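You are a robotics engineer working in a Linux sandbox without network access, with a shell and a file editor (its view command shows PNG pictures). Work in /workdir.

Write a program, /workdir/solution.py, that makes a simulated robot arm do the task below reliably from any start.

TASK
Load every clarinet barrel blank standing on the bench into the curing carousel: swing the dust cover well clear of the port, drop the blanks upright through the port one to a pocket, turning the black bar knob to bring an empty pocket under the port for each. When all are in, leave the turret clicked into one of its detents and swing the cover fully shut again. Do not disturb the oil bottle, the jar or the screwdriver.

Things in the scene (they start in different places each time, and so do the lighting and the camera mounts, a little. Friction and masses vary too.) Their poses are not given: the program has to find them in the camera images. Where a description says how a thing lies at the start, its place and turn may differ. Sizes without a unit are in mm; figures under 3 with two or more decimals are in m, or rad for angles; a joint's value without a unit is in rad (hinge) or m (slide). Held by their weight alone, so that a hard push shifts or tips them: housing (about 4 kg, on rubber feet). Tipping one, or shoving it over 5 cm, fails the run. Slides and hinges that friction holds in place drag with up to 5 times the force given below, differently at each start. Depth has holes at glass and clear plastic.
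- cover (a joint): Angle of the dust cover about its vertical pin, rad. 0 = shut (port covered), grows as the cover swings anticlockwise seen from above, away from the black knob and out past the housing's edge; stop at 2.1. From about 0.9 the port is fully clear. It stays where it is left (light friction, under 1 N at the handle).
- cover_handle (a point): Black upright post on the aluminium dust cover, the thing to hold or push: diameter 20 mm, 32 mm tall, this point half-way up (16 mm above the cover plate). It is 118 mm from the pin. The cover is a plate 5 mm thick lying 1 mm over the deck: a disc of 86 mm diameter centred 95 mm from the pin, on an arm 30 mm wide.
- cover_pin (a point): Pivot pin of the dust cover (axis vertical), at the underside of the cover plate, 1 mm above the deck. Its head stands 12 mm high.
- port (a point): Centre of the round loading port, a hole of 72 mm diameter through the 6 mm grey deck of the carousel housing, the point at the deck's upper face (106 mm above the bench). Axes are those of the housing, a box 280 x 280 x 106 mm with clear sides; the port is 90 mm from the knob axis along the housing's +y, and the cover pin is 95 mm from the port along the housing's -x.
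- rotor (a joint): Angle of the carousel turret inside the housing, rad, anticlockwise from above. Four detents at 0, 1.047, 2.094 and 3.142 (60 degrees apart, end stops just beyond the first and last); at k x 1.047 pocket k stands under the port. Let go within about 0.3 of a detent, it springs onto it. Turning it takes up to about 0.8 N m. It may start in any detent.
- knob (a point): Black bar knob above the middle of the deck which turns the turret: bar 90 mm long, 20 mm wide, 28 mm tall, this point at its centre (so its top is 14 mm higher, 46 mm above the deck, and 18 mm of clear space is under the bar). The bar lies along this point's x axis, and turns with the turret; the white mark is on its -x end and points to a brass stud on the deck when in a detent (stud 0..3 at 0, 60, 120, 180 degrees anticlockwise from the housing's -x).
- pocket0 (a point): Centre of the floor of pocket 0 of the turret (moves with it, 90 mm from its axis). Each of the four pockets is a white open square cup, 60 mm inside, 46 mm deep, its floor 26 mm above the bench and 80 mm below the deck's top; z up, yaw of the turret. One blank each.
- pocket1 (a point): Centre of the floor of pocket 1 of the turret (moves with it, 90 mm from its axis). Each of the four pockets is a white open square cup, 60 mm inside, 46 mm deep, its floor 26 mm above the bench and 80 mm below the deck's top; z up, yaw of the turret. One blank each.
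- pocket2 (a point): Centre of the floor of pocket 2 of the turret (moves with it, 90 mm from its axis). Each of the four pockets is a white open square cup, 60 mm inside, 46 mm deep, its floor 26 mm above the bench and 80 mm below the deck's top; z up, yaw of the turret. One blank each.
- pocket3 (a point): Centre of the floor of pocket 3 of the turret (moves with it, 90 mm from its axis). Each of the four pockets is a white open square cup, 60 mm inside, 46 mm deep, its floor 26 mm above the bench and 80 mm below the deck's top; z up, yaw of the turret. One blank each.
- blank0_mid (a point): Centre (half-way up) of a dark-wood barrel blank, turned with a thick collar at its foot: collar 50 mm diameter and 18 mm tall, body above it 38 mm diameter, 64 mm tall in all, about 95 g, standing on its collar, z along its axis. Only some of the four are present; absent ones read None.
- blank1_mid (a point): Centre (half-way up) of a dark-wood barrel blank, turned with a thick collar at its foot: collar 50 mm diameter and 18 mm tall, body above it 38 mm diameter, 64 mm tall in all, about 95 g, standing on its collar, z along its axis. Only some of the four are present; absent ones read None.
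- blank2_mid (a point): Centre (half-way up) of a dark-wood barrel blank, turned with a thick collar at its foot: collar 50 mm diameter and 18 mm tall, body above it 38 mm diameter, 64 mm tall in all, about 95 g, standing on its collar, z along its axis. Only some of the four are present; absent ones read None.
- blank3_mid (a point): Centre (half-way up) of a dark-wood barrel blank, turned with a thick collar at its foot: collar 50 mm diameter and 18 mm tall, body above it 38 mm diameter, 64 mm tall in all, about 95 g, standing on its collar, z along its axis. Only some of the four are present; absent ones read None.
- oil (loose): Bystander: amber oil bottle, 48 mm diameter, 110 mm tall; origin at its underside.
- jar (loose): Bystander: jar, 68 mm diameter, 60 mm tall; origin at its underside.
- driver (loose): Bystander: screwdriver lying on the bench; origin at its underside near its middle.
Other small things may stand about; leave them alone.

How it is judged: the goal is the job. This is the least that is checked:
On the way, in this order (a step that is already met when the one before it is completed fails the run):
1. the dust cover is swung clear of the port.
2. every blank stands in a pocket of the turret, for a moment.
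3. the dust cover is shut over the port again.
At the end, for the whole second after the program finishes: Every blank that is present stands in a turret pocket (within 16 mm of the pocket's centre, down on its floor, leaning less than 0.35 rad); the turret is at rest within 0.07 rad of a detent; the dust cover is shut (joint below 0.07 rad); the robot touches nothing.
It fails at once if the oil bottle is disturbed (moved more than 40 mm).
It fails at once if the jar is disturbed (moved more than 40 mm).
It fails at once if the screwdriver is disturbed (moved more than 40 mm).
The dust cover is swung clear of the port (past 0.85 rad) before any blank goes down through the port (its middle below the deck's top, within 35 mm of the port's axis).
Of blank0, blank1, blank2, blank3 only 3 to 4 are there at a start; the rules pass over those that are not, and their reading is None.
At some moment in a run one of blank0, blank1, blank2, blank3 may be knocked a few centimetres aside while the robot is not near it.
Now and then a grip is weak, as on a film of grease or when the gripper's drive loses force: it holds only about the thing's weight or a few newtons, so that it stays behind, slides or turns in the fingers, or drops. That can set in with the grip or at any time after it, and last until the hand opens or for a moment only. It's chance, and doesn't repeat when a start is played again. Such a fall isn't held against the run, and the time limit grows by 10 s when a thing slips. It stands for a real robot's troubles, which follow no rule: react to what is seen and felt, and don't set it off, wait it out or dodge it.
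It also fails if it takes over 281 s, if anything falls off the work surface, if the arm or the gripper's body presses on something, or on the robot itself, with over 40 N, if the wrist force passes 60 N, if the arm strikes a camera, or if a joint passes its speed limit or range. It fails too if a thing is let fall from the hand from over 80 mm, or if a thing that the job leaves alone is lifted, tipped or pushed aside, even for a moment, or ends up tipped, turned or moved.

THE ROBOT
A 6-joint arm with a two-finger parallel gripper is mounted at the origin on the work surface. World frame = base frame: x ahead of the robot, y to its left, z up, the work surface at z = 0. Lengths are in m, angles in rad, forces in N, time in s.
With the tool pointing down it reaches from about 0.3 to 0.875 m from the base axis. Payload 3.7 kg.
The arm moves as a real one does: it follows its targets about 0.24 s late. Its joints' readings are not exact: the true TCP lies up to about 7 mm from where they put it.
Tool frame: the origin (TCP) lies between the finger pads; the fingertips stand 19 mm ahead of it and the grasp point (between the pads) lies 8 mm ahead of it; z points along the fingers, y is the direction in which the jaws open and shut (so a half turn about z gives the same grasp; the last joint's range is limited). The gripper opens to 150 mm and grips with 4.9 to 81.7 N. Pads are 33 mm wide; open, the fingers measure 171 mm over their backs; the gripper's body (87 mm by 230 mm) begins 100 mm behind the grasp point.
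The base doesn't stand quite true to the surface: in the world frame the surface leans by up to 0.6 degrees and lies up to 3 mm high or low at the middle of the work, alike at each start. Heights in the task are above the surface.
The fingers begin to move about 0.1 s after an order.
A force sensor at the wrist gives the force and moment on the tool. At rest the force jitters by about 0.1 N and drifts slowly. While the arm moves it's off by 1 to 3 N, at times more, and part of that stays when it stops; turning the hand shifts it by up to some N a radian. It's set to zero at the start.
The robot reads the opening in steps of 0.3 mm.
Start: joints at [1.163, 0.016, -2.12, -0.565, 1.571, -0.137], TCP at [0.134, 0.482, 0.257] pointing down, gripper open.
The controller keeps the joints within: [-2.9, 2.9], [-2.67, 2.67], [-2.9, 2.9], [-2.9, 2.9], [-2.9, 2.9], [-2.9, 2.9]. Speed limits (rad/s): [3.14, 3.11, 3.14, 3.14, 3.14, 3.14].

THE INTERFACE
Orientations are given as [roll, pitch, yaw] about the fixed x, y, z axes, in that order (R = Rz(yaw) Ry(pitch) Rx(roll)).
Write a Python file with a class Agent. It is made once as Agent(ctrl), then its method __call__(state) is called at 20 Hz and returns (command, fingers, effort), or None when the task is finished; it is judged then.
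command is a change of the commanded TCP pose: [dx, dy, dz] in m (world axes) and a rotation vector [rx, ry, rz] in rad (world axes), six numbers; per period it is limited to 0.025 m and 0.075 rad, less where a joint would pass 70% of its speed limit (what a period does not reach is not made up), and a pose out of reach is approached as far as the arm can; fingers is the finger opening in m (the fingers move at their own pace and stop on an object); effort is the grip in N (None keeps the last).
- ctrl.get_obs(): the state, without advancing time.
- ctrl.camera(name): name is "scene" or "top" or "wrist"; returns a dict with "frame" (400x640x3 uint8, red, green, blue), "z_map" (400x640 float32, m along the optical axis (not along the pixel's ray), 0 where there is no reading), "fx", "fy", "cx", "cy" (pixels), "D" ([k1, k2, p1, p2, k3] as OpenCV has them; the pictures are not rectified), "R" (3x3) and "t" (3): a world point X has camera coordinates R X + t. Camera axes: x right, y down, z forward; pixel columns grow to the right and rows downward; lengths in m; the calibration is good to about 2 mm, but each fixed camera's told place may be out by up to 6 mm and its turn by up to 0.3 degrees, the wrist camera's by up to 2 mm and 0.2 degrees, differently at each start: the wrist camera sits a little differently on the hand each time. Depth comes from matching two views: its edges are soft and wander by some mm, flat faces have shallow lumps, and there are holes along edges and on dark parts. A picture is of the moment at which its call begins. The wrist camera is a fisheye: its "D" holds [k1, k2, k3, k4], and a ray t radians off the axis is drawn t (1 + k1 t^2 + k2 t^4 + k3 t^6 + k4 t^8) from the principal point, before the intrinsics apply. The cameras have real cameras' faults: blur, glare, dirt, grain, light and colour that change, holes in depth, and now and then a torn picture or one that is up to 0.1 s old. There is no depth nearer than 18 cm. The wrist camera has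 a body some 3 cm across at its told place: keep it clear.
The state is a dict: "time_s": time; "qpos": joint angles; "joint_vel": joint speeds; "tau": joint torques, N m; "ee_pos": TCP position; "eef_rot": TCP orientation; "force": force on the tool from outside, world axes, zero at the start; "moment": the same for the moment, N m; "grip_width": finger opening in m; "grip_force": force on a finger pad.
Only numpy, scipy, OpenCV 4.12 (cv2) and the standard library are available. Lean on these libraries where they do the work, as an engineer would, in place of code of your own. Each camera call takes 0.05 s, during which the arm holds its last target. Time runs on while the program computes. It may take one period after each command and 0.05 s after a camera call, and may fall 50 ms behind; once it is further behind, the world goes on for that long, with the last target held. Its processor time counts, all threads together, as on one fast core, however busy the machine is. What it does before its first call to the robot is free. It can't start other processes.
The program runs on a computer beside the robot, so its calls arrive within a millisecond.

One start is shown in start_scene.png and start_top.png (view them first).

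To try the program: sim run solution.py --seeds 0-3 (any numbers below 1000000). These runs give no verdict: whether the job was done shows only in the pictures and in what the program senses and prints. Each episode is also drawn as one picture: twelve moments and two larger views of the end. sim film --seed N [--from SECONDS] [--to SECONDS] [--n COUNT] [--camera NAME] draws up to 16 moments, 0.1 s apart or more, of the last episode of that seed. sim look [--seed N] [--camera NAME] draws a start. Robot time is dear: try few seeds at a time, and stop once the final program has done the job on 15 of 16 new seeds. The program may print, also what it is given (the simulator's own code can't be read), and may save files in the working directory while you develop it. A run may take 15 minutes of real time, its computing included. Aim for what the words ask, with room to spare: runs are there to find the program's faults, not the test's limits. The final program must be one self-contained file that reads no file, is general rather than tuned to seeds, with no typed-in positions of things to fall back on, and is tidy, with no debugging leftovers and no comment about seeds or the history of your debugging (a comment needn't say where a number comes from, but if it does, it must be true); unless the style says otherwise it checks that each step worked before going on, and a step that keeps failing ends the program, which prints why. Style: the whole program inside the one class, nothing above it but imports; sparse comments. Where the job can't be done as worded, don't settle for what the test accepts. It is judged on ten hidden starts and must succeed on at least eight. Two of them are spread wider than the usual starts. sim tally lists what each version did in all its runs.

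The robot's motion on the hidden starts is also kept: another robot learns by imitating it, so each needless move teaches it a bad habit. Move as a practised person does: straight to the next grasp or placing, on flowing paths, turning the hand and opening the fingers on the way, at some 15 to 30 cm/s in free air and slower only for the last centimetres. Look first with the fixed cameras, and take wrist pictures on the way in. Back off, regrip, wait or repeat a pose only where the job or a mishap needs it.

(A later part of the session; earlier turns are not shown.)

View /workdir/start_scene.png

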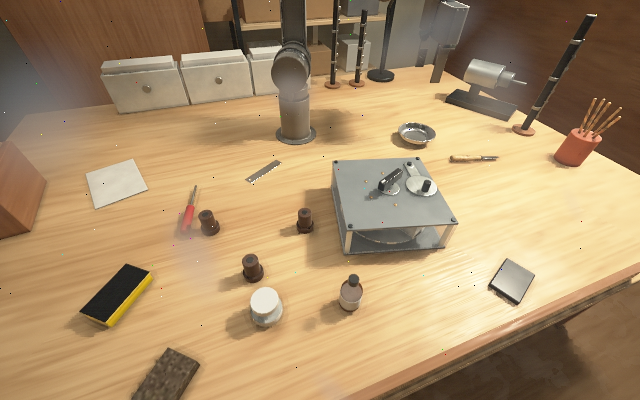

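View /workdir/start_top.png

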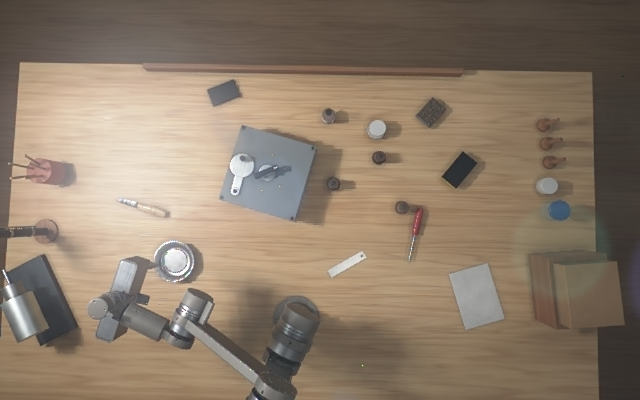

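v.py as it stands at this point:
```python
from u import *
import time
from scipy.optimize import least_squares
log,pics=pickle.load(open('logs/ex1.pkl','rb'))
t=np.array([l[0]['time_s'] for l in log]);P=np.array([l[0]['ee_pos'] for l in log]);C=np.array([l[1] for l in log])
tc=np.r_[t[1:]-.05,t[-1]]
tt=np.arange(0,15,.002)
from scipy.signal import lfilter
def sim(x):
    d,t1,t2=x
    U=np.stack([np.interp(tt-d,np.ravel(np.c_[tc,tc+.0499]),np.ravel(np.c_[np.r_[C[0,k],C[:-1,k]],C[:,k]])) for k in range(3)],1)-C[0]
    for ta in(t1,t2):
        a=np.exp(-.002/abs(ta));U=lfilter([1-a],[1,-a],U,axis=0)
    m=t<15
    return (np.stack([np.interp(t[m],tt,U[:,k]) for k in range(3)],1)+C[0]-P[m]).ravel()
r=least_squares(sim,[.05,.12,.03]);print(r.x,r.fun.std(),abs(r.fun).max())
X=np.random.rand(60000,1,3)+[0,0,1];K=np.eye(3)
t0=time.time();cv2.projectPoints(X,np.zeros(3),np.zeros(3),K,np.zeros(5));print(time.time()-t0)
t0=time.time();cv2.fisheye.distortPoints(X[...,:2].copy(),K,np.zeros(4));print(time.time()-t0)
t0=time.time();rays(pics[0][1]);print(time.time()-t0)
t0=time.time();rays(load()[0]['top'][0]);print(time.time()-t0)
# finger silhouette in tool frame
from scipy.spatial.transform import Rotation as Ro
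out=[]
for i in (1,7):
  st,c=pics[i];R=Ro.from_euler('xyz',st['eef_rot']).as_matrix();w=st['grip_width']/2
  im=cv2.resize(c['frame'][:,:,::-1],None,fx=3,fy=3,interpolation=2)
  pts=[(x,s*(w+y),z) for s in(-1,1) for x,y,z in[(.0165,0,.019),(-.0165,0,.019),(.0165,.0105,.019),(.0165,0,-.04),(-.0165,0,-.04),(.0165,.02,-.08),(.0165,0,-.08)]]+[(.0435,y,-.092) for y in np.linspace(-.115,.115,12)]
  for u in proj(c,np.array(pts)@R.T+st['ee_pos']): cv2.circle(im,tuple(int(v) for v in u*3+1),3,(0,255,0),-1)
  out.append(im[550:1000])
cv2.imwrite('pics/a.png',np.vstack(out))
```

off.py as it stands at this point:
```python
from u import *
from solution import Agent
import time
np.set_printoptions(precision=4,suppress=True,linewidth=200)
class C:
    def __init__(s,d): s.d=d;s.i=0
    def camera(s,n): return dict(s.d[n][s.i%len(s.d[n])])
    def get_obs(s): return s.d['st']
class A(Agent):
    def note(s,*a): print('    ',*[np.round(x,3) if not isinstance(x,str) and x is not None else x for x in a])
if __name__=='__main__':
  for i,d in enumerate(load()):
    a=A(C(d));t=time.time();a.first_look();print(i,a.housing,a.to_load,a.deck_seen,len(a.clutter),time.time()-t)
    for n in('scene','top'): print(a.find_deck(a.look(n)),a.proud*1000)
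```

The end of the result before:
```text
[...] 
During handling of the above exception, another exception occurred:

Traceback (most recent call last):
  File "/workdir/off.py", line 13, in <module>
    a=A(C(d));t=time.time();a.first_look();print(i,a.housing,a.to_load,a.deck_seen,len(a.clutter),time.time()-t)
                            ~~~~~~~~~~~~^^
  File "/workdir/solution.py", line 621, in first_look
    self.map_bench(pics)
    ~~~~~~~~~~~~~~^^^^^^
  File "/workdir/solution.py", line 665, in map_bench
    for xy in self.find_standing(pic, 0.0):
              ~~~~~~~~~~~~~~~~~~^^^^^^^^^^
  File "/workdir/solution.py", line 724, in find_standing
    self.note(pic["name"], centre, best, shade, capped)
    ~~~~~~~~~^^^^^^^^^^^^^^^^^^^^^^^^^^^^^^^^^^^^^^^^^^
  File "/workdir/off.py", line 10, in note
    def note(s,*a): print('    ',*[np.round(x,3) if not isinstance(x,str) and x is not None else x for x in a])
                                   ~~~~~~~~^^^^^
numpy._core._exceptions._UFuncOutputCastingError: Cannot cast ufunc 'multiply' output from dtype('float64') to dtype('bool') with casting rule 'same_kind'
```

```bash
cd /workdir; sed -i 's/np.round(x,3) if/np.round(np.asarray(x)*1.0,4) if/' off.py; python3 off.py; cat > off2.py <<'E'
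from off import *
log,pics=pickle.load(open('logs/ex1.pkl','rb'))
d=load()[0];c=C(d);a=A(c);a.note=lambda *x:0;a.first_look();del a.note;print(a.housing,a.blanks)
for i,(st,p) in enumerate(pics):
    c.d={'wrist':[p],'st':st};t=time.process_time();pic=a.look('wrist');t1=time.process_time()
    print(i,st['ee_pos']);a.inspect(pic)
    if i>6: a.blanks=[];a.find_blank(pic,np.array([.55,-.12,0]))
    print(' ->',a.housing,a.seen['cover'][-1:],a.seen['rotor'][-1:],t1-t,time.process_time()-t1)
E
python3 off2.py
```

```text
     scene [ 0.4124 -0.4006] 1.0 0.4243 0.0
     scene [ 0.5659 -0.4308] 0.9605 0.424 0.0
     scene [ 0.5488 -0.1475] 0.8669 0.4166 0.0
     scene [ 0.7136 -0.2281] 0.6375 1.2885 0.0
     top [ 0.5153 -0.9018] 1.0 1.3011 0.0
     top [ 0.4222 -0.3972] 0.9459 0.4354 0.0
     top [ 0.5778 -0.4262] 0.8919 0.4081 0.0
     top [ 0.5525 -0.1436] 0.8378 0.3839 0.0
     top [ 0.7239 -0.2243] 0.7 1.3263 0.0
     top [ 0.7353 -0.906 ] 0.6486 0.9055 0.0
     top [0.3111 0.941 ] 0.5405 0.3198 1.0
     top [0.0829 0.952 ] 0.5155 0.9038 0.0
     top [0.0127 0.9015] 0.451 0.4717 1.0
0 [ 0.4943  0.1684  0.1171  0.006  -0.0099 -0.001 ] 3 {'scene': array([0.4943, 0.1684]), 'top': array([0.5015, 0.1689])} 2284 0.12149810791015625
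[0.4943 0.1684 0.1171] [11.5391  0.5218  0.2714  0.3883]
[ 0.5015  0.1689 -3.0073] [ 1.4052 -4.184   2.6877 -1.2507]
     scene [ 0.5549 -0.4143] 0.9875 0.4476 0.0
     scene [ 0.5911 -0.3242] 0.9605 0.4366 0.0
     scene [ 0.5154 -0.2289] 0.9459 0.447 0.0
     scene [ 0.5115 -0.1446] 0.9189 0.5564 0.0
     scene [ 0.7647 -0.2849] 0.6 1.181 0.0
     scene [0.2994 0.9449] 0.4324 0.3676 1.0
     scene [ 0.7438 -0.2875] 0.4088 1.1623 0.0
     top [ 0.5499 -0.414 ] 1.0 0.4227 0.0
     top [ 0.5019 -0.9047] 1.0 1.1624 0.0
     top [ 0.5922 -0.3311] 0.9189 0.4038 0.0
     top [ 0.5124 -0.2304] 0.8108 0.4398 0.0
     top [ 0.4028 -0.9316] 0.798 0.4751 0.0
     top [ 0.7537 -0.2855] 0.75 1.2097 0.0
     top [ 0.4423 -0.9355] 0.5253 0.4537 0.0
     top [ 0.5081 -0.1503] 0.5135 0.5956 0.0
     top [0.0225 0.8823] 0.478 0.3468 1.0
     top [ 0.6021 -0.9316] 0.4595 0.6681 0.0
     top [0.3048 0.9419] 0.4595 0.3959 1.0
1 [ 0.47    0.1375  0.     -0.0032 -0.0045 -0.0068] 4 {'scene': array([0.47  , 0.1375]), 'top': array([0.4725, 0.13  ])} 2357 0.10034799575805664
[0.47   0.1375 0.    ] [ 2.4634  0.1911  0.6787 11.7098]
[0.4725 0.13   0.    ] [-0.4115 -3.3393 -2.1015  0.7804]
     scene [ 0.5501 -0.427 ] 1.0 0.4759 0.0
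     scene [ 0.6097 -0.2579] 1.0 0.4603 0.0
     scene [ 0.6855 -0.2189] 1.0 0.5433 0.0
     scene [ 0.5703 -0.1166] 0.973 0.6923 0.0
     scene [-0.9529 -0.9281] 0.6652 0.9728 1.0
     scene [ 0.6872 -0.3201] 0.625 1.366 0.0
     scene [-0.9624 -0.8654] 0.4054 0.9671 1.0
     top [ 0.6778 -0.2207] 1.0 0.4797 0.0
     top [ 0.5378 -0.4358] 0.9064 0.4602 0.0
     top [ 0.5975 -0.2625] 0.8378 0.4582 0.0
     top [ 0.56   -0.1187] 0.8108 0.7918 0.0
     top [ 0.6788 -0.3202] 0.7875 1.3083 0.0
     top [ 0.5044 -0.9127] 0.7297 1.0119 0.0
     top [ 0.3908 -0.9563] 0.5943 0.5602 0.0
     top [ 0.7354 -0.9235] 0.4595 0.8222 0.0
     top [0.0826 0.9483] 0.4345 0.8248 0.0
     top [ 0.5956 -0.9438] 0.4345 0.885 0.0
2 [ 0.6006  0.1038  0.0997  0.0088 -0.0087 -0.0034] 4 {'scene': array([0.6006, 0.1038]), 'top': array([0.5948, 0.1059])} 2194 0.09886956214904785
[0.6006 0.1038 0.0997] [11.0053 -0.5517 -1.5748 -1.1391]
[0.5948 0.1059 0.0713] [ 6.8582 -3.5209 -0.5674  0.9551]
     scene [ 0.4066 -0.4311] 1.0 0.4363 0.0
     scene [ 0.6281 -0.1267] 0.973 0.5214 0.0
     scene [ 0.5062 -0.2878] 0.9334 0.4714 0.0
     scene [ 0.7568 -0.2749] 0.625 1.1347 0.0
     scene [0.302  0.9444] 0.4324 0.4365 1.0
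     top [ 0.3941 -0.4198] 0.8919 0.4601 0.0
     top [ 0.7489 -0.2541] 0.7625 1.12 0.0
     top [ 0.5069 -0.8888] 0.7568 1.2582 0.0
     top [ 0.6223 -0.1121] 0.7297 0.486 0.0
     top [ 0.4912 -0.2721] 0.6486 0.4698 0.0
     top [ 0.6015 -0.9285] 0.6486 0.705 0.0
     top [ 0.435  -0.9371] 0.5338 0.5623 0.0
     top [ 0.9267 -0.4332] 0.4905 1.1657 0.0
     top [ 0.7434 -0.9129] 0.4885 0.6752 0.0
     top [ 0.4077 -0.9501] 0.4733 0.5832 0.0
     top [ 0.6686 -0.917 ] 0.4324 0.7428 0.0
     top [0.7446 0.2803] 0.422 1.009 0.0
3 [ 0.6202  0.1929  0.607  -0.0029 -0.0047 -0.0019] 3 {'scene': array([0.6202, 0.1929]), 'top': array([0.6152, 0.2051])} 2226 0.09264278411865234
[0.6202 0.1929 0.607 ] [10.2758 -0.7131  0.9779 -0.2682]
[0.6152 0.2051 0.6023] [ 8.1981 -0.5897  1.4099 -6.4145]
     scene [ 0.5775 -0.4166] 1.0 0.4663 0.0
     scene [ 0.4732 -0.1166] 0.9459 0.4458 0.0
     scene [ 0.3654 -0.3033] 0.9334 0.4226 0.0
     scene [ 0.4636 -0.2513] 0.9189 0.458 0.0
     scene [ 0.7215 -0.2456] 0.725 1.2503 0.0
     scene [0.3041 0.9479] 0.4595 0.3808 1.0
     top [ 0.4645 -0.2524] 1.0 0.446 0.0
     top [ 0.5194 -0.9075] 1.0 1.2966 0.0
     top [ 0.5789 -0.4184] 1.0 0.4038 0.0
     top [ 0.4797 -0.1188] 0.9459 0.6823 0.0
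     top [ 0.7478 -0.9047] 0.9084 0.679 0.0
     top [ 0.714  -0.2479] 0.6625 1.2296 0.0
     top [ 0.3735 -0.3101] 0.6216 0.4433 0.0
     top [ 0.6068 -0.927 ] 0.5696 0.7177 0.0
     top [ 0.4053 -0.9549] 0.5466 0.4932 0.0
     top [0.3099 0.9454] 0.5405 0.2136 1.0
     top [ 0.7387 -0.2406] 0.5003 1.2405 0.0
     top [ 0.6862 -0.9285] 0.4054 0.8571 0.0
4 [ 0.5558  0.0906 -0.1419  0.0002 -0.0055  0.0004] 4 {'scene': array([0.5558, 0.0906]), 'top': array([0.5668, 0.0866])} 2479 0.09797167778015137
[ 0.5558  0.0906 -0.1419] [ 0.7493  0.1866  0.0811 11.2617]
[ 0.5668  0.0866 -0.1526] [-2.465   0.5895  0.316   9.7886]
     scene [ 0.5492 -0.4572] 1.0 0.5077 0.0
     scene [ 0.4332 -0.3297] 0.973 0.4486 0.0
     scene [ 0.505  -0.1157] 0.9064 0.584 0.0
     scene [ 0.7323 -0.2656] 0.675 1.3185 0.0
     scene [0.016  0.8953] 0.4054 0.4455 1.0
     top [ 0.4286 -0.3375] 0.9334 0.4356 0.0
     top [ 0.5429 -0.4638] 0.9189 0.4454 0.0
     top [ 0.4996 -0.1268] 0.8919 0.4734 0.0
     top [ 0.5112 -0.8975] 0.8649 1.1244 0.0
     top [ 0.7308 -0.2558] 0.725 1.3633 0.0
     top [ 0.7457 -0.9255] 0.6216 0.8027 0.0
     top [ 0.9186 -0.5766] 0.6091 0.6787 0.0
     top [ 0.6025 -0.9406] 0.4966 0.732 0.0
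     top [0.0136 0.889 ] 0.4115 0.1986 1.0
5 [ 0.5754  0.0765 -0.0666  0.0025 -0.0039 -0.0048] 3 {'scene': array([0.5754, 0.0765]), 'top': array([0.5719, 0.0717])} 2205 0.0936594009399414
[ 0.5754  0.0765 -0.0666] [ 0.3164 -0.1707  0.5095 10.5501]
[ 0.5719  0.0717 -0.0476] [-3.685   0.3562 -0.9485  9.0365]
     scene [ 0.4244 -0.3784] 0.9605 0.3657 0.0
     scene [ 0.5384 -0.2526] 0.9605 0.4044 0.0
     scene [ 0.4382 -0.2702] 0.9459 0.3921 0.0
     scene [ 0.7509 -0.2663] 0.625 1.2733 0.0
     scene [-0.9586 -0.898 ] 0.4885 0.9214 1.0
     scene [ 0.2612 -0.8574] 0.449 0.8263 1.0
     scene [-0.9577 -0.4471] 0.4054 0.3752 1.0
     top [ 0.5263 -0.2485] 1.0 0.3964 0.0
     top [ 0.4256 -0.2644] 1.0 0.4421 0.0
     top [ 0.5041 -0.906 ] 0.9625 1.2413 0.0
     top [ 0.4151 -0.3793] 0.8108 0.4117 0.0
     top [ 0.4111 -0.9582] 0.7338 0.6488 0.0
     top [ 0.7411 -0.266 ] 0.6875 1.1744 0.0
     top [ 0.7399 -0.9197] 0.5405 0.7136 0.0
     top [ 0.5967 -0.9349] 0.5051 0.7075 0.0
     top [ 0.6685 -0.9234] 0.501 0.7603 0.0
     top [ 0.7628 -0.2717] 0.4568 1.2044 0.0
6 [ 0.5196  0.1655  0.0768  0.0047 -0.0078 -0.007 ] 3 {'scene': array([0.5196, 0.1655]), 'top': array([0.5141, 0.1726])} 2232 0.0923926830291748
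[0.5196 0.1655 0.0768] [ 9.9915 -0.7626 -0.6554 -1.236 ]
[0.5141 0.1726 0.0907] [ 7.7828 -1.333  -4.6351 -5.5616]
     scene [ 0.4963 -0.1359] 0.9875 0.4122 0.0
     scene [ 0.5318 -0.2125] 0.973 0.4181 0.0
     scene [ 0.4954 -0.3648] 0.9209 0.3894 0.0
     scene [ 0.6917 -0.2957] 0.675 1.2769 0.0
     scene [0.3053 0.9438] 0.4865 0.3758 1.0
     top [ 0.5114 -0.9052] 1.0 1.2674 0.0
     top [ 0.4931 -0.3684] 0.973 0.3674 0.0
     top [ 0.4939 -0.1374] 0.9459 0.62 0.0
     top [ 0.69   -0.2881] 0.6625 1.3346 0.0
     top [ 0.5297 -0.2153] 0.5946 0.5255 0.0
     top [ 0.6011 -0.9339] 0.5426 0.6697 0.0
     top [ 0.6922 -0.3132] 0.4213 1.2943 0.0
     top [ 0.6756 -0.9289] 0.4054 0.6976 0.0
7 [ 0.5792  0.0721 -0.3456  0.0041 -0.0089 -0.0038] 3 {'scene': array([0.5792, 0.0721]), 'top': array([0.5786, 0.0668])} 2185 0.08939385414123535
[ 0.5792  0.0721 -0.3456] [-1.4926 -0.4407  0.5924 10.7186]
[ 0.5786  0.0668 -0.311 ] [-2.0024 -1.7646 -2.3125  5.5525]
     scene [ 0.572  -0.3387] 0.973 0.4174 0.0
     scene [ 0.61   -0.2371] 0.9459 0.4491 0.0
     scene [ 0.4708 -0.2596] 0.9189 0.4412 0.0
     scene [ 0.7422 -0.3099] 0.6625 1.2062 0.0
     scene [-0.9545 -0.898 ] 0.6257 0.9849 1.0
     scene [0.0314 0.8901] 0.4199 0.3691 1.0
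     top [ 0.4569 -0.2584] 1.0 0.4075 0.0
     top [ 0.5551 -0.3376] 0.9189 0.3796 0.0
     top [ 0.5117 -0.9004] 0.8459 1.2494 0.0
     top [ 0.5993 -0.2407] 0.7568 0.3654 0.0
     top [ 0.729  -0.3137] 0.7375 1.265 0.0
     top [ 0.5985 -0.9287] 0.7172 0.6382 0.0
     top [ 0.4481 -0.9316] 0.5632 0.4766 0.0
     top [0.3076 0.9436] 0.5405 0.3096 1.0
     top [ 0.7394 -0.9236] 0.5135 0.7194 0.0
     top [ 0.6697 -0.9221] 0.5135 0.698 0.0
     top [ 0.391  -0.9562] 0.4655 0.7795 0.0
     top [0.3914 0.3111] 0.4199 0.8031 1.0
8 [ 0.5259  0.1624 -0.0588  0.0008 -0.0031 -0.0084] 3 {'scene': array([0.5259, 0.1624]), 'top': array([0.515 , 0.1673])} 2189 0.09196805953979492
[ 0.5259  0.1624 -0.0588] [ 1.0974 -2.4784 -0.5487 11.6348]
[ 0.515   0.1673 -0.0768] [-3.8952  0.0497 -3.5986 12.5526]
     scene [ 0.6309 -0.3199] 1.0 0.4276 0.0
     scene [ 0.6255 -0.1493] 1.0 0.4579 0.0
     scene [ 0.4889 -0.2302] 0.9189 0.4486 0.0
     scene [ 0.3604 -0.2866] 0.8709 0.3915 0.0
     scene [ 0.7365 -0.2803] 0.7 1.2812 0.0
     scene [0.3029 0.9438] 0.4054 0.2358 1.0
     top [ 0.5089 -0.9014] 0.95 1.1871 0.0
     top [ 0.7312 -0.2787] 0.8625 1.0747 0.0
     top [ 0.6361 -0.3156] 0.8108 0.5095 0.0
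     top [ 0.6366 -0.1505] 0.7297 0.5126 0.0
     top [ 0.3667 -0.282 ] 0.7027 0.468 0.0
     top [ 0.6867 -0.9271] 0.7027 0.8411 0.0
     top [ 0.4535 -0.938 ] 0.6318 0.6721 0.0
     top [ 0.6087 -0.934 ] 0.6152 0.7762 0.0
     top [ 0.4153 -0.9568] 0.6108 0.6778 0.0
     top [ 0.5348 -0.5687] 0.5821 0.2738 0.0
     top [ 0.7478 -0.9076] 0.5676 0.7089 0.0
     top [0.3146 0.9509] 0.5405 0.3905 1.0
9 [ 0.5195  0.1902  0.4515  0.0048 -0.0042 -0.0007] 4 {'scene': array([0.5195, 0.1902]), 'top': array([0.5253, 0.1873])} 2145 0.0984659194946289
[0.5195 0.1902 0.4515] [11.4938  0.1652  0.0297 -1.0306]
[0.5253 0.1873 0.4784] [ 3.3693 -3.6603 -3.7933 -0.6628]
     scene [ 0.5556 -0.2063] 0.9875 0.51 0.0
     scene [ 0.5673 -0.4416] 0.9605 0.4331 0.0
     scene [ 0.4516 -0.4353] 0.9334 0.4329 0.0
     scene [ 0.4262 -0.2986] 0.9189 0.444 0.0
     scene [ 0.7074 -0.295 ] 0.875 1.306 0.0
     scene [0.3098 0.9446] 0.4324 0.3254 1.0
     top [ 0.4399 -0.4407] 1.0 0.4382 0.0
     top [ 0.4163 -0.3046] 0.9459 0.4708 0.0
     top [ 0.5414 -0.2131] 0.9459 0.527 0.0
     top [ 0.4951 -0.9103] 0.8649 1.2343 0.0
     top [ 0.5596 -0.4441] 0.7568 0.3919 0.0
     top [ 0.6981 -0.3077] 0.75 1.2649 0.0
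     top [ 0.6694 -0.9153] 0.6777 0.8142 0.0
     top [0.3058 0.9436] 0.6757 0.2301 1.0
     top [ 0.7433 -0.9188] 0.6757 0.8017 0.0
     top [ 0.6948 -0.2823] 0.5233 1.2647 0.0
     top [ 0.4178 -0.9623] 0.4655 0.8013 0.0
10 [ 0.5488  0.0486 -0.2985  0.0038 -0.0026 -0.0033] 4 {'scene': array([0.5488, 0.0486]), 'top': array([0.5494, 0.0501])} 2267 0.09863948822021484
[ 0.5488  0.0486 -0.2985] [-1.3548  0.268   0.01   11.3491]
[ 0.5494  0.0501 -0.245 ] [-4.8424 -8.0961  3.7029 11.4668]
     scene [ 0.6818 -0.2048] 1.0 0.3864 0.0
     scene [ 0.4771 -0.2142] 0.9875 0.4108 0.0
     scene [ 0.4334 -0.4321] 0.973 0.3834 0.0
     scene [ 0.6829 -0.3251] 0.6125 1.2114 0.0
     scene [0.294  0.9444] 0.5946 0.2211 1.0
     top [ 0.5092 -0.9069] 0.9875 1.085 0.0
     top [ 0.6699 -0.3002] 0.973 1.0189 0.0
     top [ 0.4231 -0.4353] 0.8378 0.5239 0.0
     top [ 0.6779 -0.2087] 0.8108 0.6316 0.0
     top [ 0.4697 -0.2176] 0.7838 0.5309 0.0
     top [ 0.7443 -0.9253] 0.7027 0.795 0.0
     top [0.2856 0.9443] 0.5946 0.787 1.0
     top [ 0.5907 -0.9313] 0.4595 0.7578 0.0
     top [ 0.6646 -0.9179] 0.4054 0.7876 0.0
11 [ 0.4706  0.2212 -0.0644 -0.0028 -0.0084 -0.0059] 3 {'scene': array([0.4706, 0.2212]), 'top': array([0.4648, 0.2216])} 1905 0.09097695350646973
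[ 0.4706  0.2212 -0.0644] [ 2.6029 -0.6088 -0.1586 12.1703]
[ 0.4648  0.2216 -0.0322] [ 2.4156 -4.2849 -1.2978  8.2419]
[ 0.4943  0.1684  0.1171  0.006  -0.0099 -0.001 ] [array([ 0.4124, -0.4006,  0.0073]), array([ 0.5659, -0.4308,  0.0058]), array([ 0.5488, -0.1475,  0.0057])]
0 [0.2569 0.4119 0.2558]
 -> [ 0.4943  0.1684  0.1171  0.006  -0.0099 -0.001 ] [] [] 0.02325885399999983 0.00030626800000010945
1 [0.4998 0.2718 0.2507]
     housing [ 0.4918  0.1736  0.1312  0.0008 -0.0115  0.0015] [25.  3.  0. 20.] [ 0.     -0.0012  0.      0.0001]
     bar 0.9805 [-0.0026  0.    ] 11.0
 -> [ 0.4943  0.1684  0.1171  0.006  -0.0099 -0.001 ] [np.float64(0.13542857142857165)] [np.float64(0.9816141603433348)] 0.006447081999999993 0.011242094999999841
2 [0.5005 0.2719 0.2448]
     housing [ 0.4917  0.1736  0.1326  0.0008 -0.0116  0.0015] [24.  0.  0. 22.] [ 0.     -0.0014  0.      0.0001]
     bar 0.9748 [-0.0027  0.0001] 11.0
 -> [ 0.4943  0.1684  0.1171  0.006  -0.0099 -0.001 ] [np.float64(0.1274520547945208)] [np.float64(0.9784659612766682)] 0.008434658999999955 0.010370047999999965
3 [0.5    0.2717 0.1859]
     housing [ 0.492   0.1732  0.13    0.0004 -0.0112  0.0016] [25.  2.  0. 15.] [ 0.     -0.0012  0.     -0.0002]
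     bar 0.9716 [-0.001   0.0006] 16.0
 -> [ 0.4918  0.1736  0.1312  0.0008 -0.0115  0.0015] [np.float64(0.1279349593495937)] [np.float64(0.9867900976617349)] 0.007719889000000091 0.01066793899999996
4 [0.4974 0.2541 0.1863]
     housing [ 0.4921  0.1733  0.1341  0.0006 -0.0119  0.0016] [24.  0.  0. 15.] [ 0.     -0.0017  0.     -0.0001]
 -> [ 0.4919  0.1734  0.1319  0.0007 -0.0116  0.0015] [np.float64(0.13496000000000022)] [np.float64(0.9867900976617349)] 0.007916985000000043 0.00927581299999991
5 [0.4873 0.1798 0.1957]
     housing [ 0.4925  0.1713  0.1337  0.0013 -0.0134 -0.0011] [24. 20.  0.  0.] [-0.     -0.0001 -0.0018 -0.0017]
     bar 0.9828 [ 0.0006 -0.0004] 17.0
 -> [ 0.492   0.1733  0.1326  0.0008 -0.0116  0.0015] [np.float64(0.13639215686274533)] [np.float64(0.9718738298007858)] 0.007829603000000018 0.010811074000000032
6 [0.5029 0.1124 0.1968]
     housing [ 0.4942  0.1695  0.125   0.0016 -0.0128 -0.0005] [12. 13. 18.  1.] [-0.0013 -0.0001 -0.0004 -0.0006]
     bar 1.0017 [-0.0029 -0.0009] 18.0
 -> [ 0.4921  0.1732  0.1326  0.0008 -0.0119  0.0015] [np.float64(0.13607339449541306)] [np.float64(0.9797978243404809)] 0.00763457100000009 0.010857019999999995
7 [ 0.5501 -0.0992  0.2007]
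     housing [ 0.4932  0.1702  0.1345  0.0027 -0.0111 -0.0008] [ 0.  4. 25.  0.] [-0.0021 -0.0002  0.      0.    ]
     wrist [ 0.5475 -0.1389] 1.0 0.429 0.0
     collar [ 0.5477 -0.1423  0.0024] 29.0
     blank [ 0.5475 -0.1389  0.0024] 1.0 [ 0.5477 -0.1423  0.0024]
 -> [ 0.4921  0.1732  0.1326  0.0008 -0.0119  0.0015] [np.float64(0.13607339449541306)] [np.float64(0.9797978243404809)] 0.008235612000000003 0.022138026000000144
8 [ 0.5511 -0.0998  0.1934]
     housing [ 0.4934  0.1699  0.1341  0.0027 -0.011  -0.0011] [ 0.  4. 25.  0.] [-0.0021 -0.0001  0.      0.    ]
     wrist [ 0.5481 -0.1395] 1.0 0.4232 0.0
     collar [ 0.5477 -0.1423  0.0024] 29.0
     blank [ 0.5481 -0.1395  0.0024] 1.0 [ 0.5477 -0.1423  0.0024]
 -> [ 0.4921  0.1732  0.1326  0.0008 -0.0119  0.0015] [np.float64(0.13607339449541306)] [np.float64(0.9797978243404809)] 0.008016773000000033 0.01668319100000004
9 [ 0.5503 -0.0996  0.121 ]
     housing [ 0.4934  0.1703  0.1361  0.0024 -0.0109 -0.0009] [ 0.  4. 25.  0.] [-0.0021 -0.0004  0.      0.    ]
     wrist [ 0.5478 -0.1384] 1.0 0.415 0.0
     collar [ 0.5479 -0.1424  0.0021] 29.0
     blank [ 0.5478 -0.1384  0.0021] 1.0 [ 0.5479 -0.1424  0.0021]
 -> [ 0.4921  0.1732  0.1326  0.0008 -0.0119  0.0015] [np.float64(0.13607339449541306)] [np.float64(0.9797978243404809)] 0.00557004899999991 0.015302848000000147
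10 [ 0.5491 -0.0992  0.1269]
     housing [ 0.4932  0.1717  0.1365  0.0024 -0.0109 -0.0011] [ 0.  2. 25.  0.] [-0.0022  0.0005 -0.      0.    ]
     wrist [ 0.5389 -0.1329] 0.4595 0.6726 0.0
     collar [ 0.548  -0.1426  0.0022] 10.0
     blank [ 0.5389 -0.1329  0.0022] 1.0 None
 -> [ 0.4921  0.1732  0.1326  0.0008 -0.0119  0.0015] [np.float64(0.13607339449541306)] [np.float64(0.9797978243404809)] 0.005574293999999869 0.015682238999999987
11 [ 0.5501 -0.0995  0.2003]
     housing [ 0.4934  0.1695  0.1339  0.0028 -0.0111 -0.0008] [ 0.  3. 25.  0.] [-0.0019 -0.0007  0.      0.    ]
     collar [ 0.5508 -0.117   0.0023] 8.0
     blank [ 0.55   -0.12    0.0023] 0.0 None
 -> [ 0.4921  0.1732  0.1326  0.0008 -0.0119  0.0015] [np.float64(0.13607339449541306)] [np.float64(0.9797978243404809)] 0.006567691999999958 0.01543658300000006
12 [0.499  0.0803 0.1959]
     housing [ 0.491   0.1728  0.1344  0.002  -0.0103  0.0019] [25.  5.  0. 17.] [-0.0001 -0.0015  0.     -0.0002]
     bar 0.9966 [-0.0038 -0.0009] 14.0
 -> [ 0.4921  0.1728  0.1337  0.0013 -0.0119  0.0016] [np.float64(0.1023283582089554)] [np.float64(0.973673132237718)] 0.007443967000000162 0.007407631999999831
13 [0.4985 0.0803 0.1409]
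     housing [ 0.4911  0.1726  0.1333  0.0017 -0.0101  0.0018] [24.  5.  0. 17.] [-0.0001 -0.0013  0.     -0.0001]
     bar 0.9771 [-0.0042 -0.0002] 3.0
 -> [ 0.4921  0.1726  0.1337  0.0016 -0.0119  0.0016] [np.float64(0.09616326530612264)] [np.float64(0.973673132237718)] 0.006687252999999949 0.007719639000000056
```

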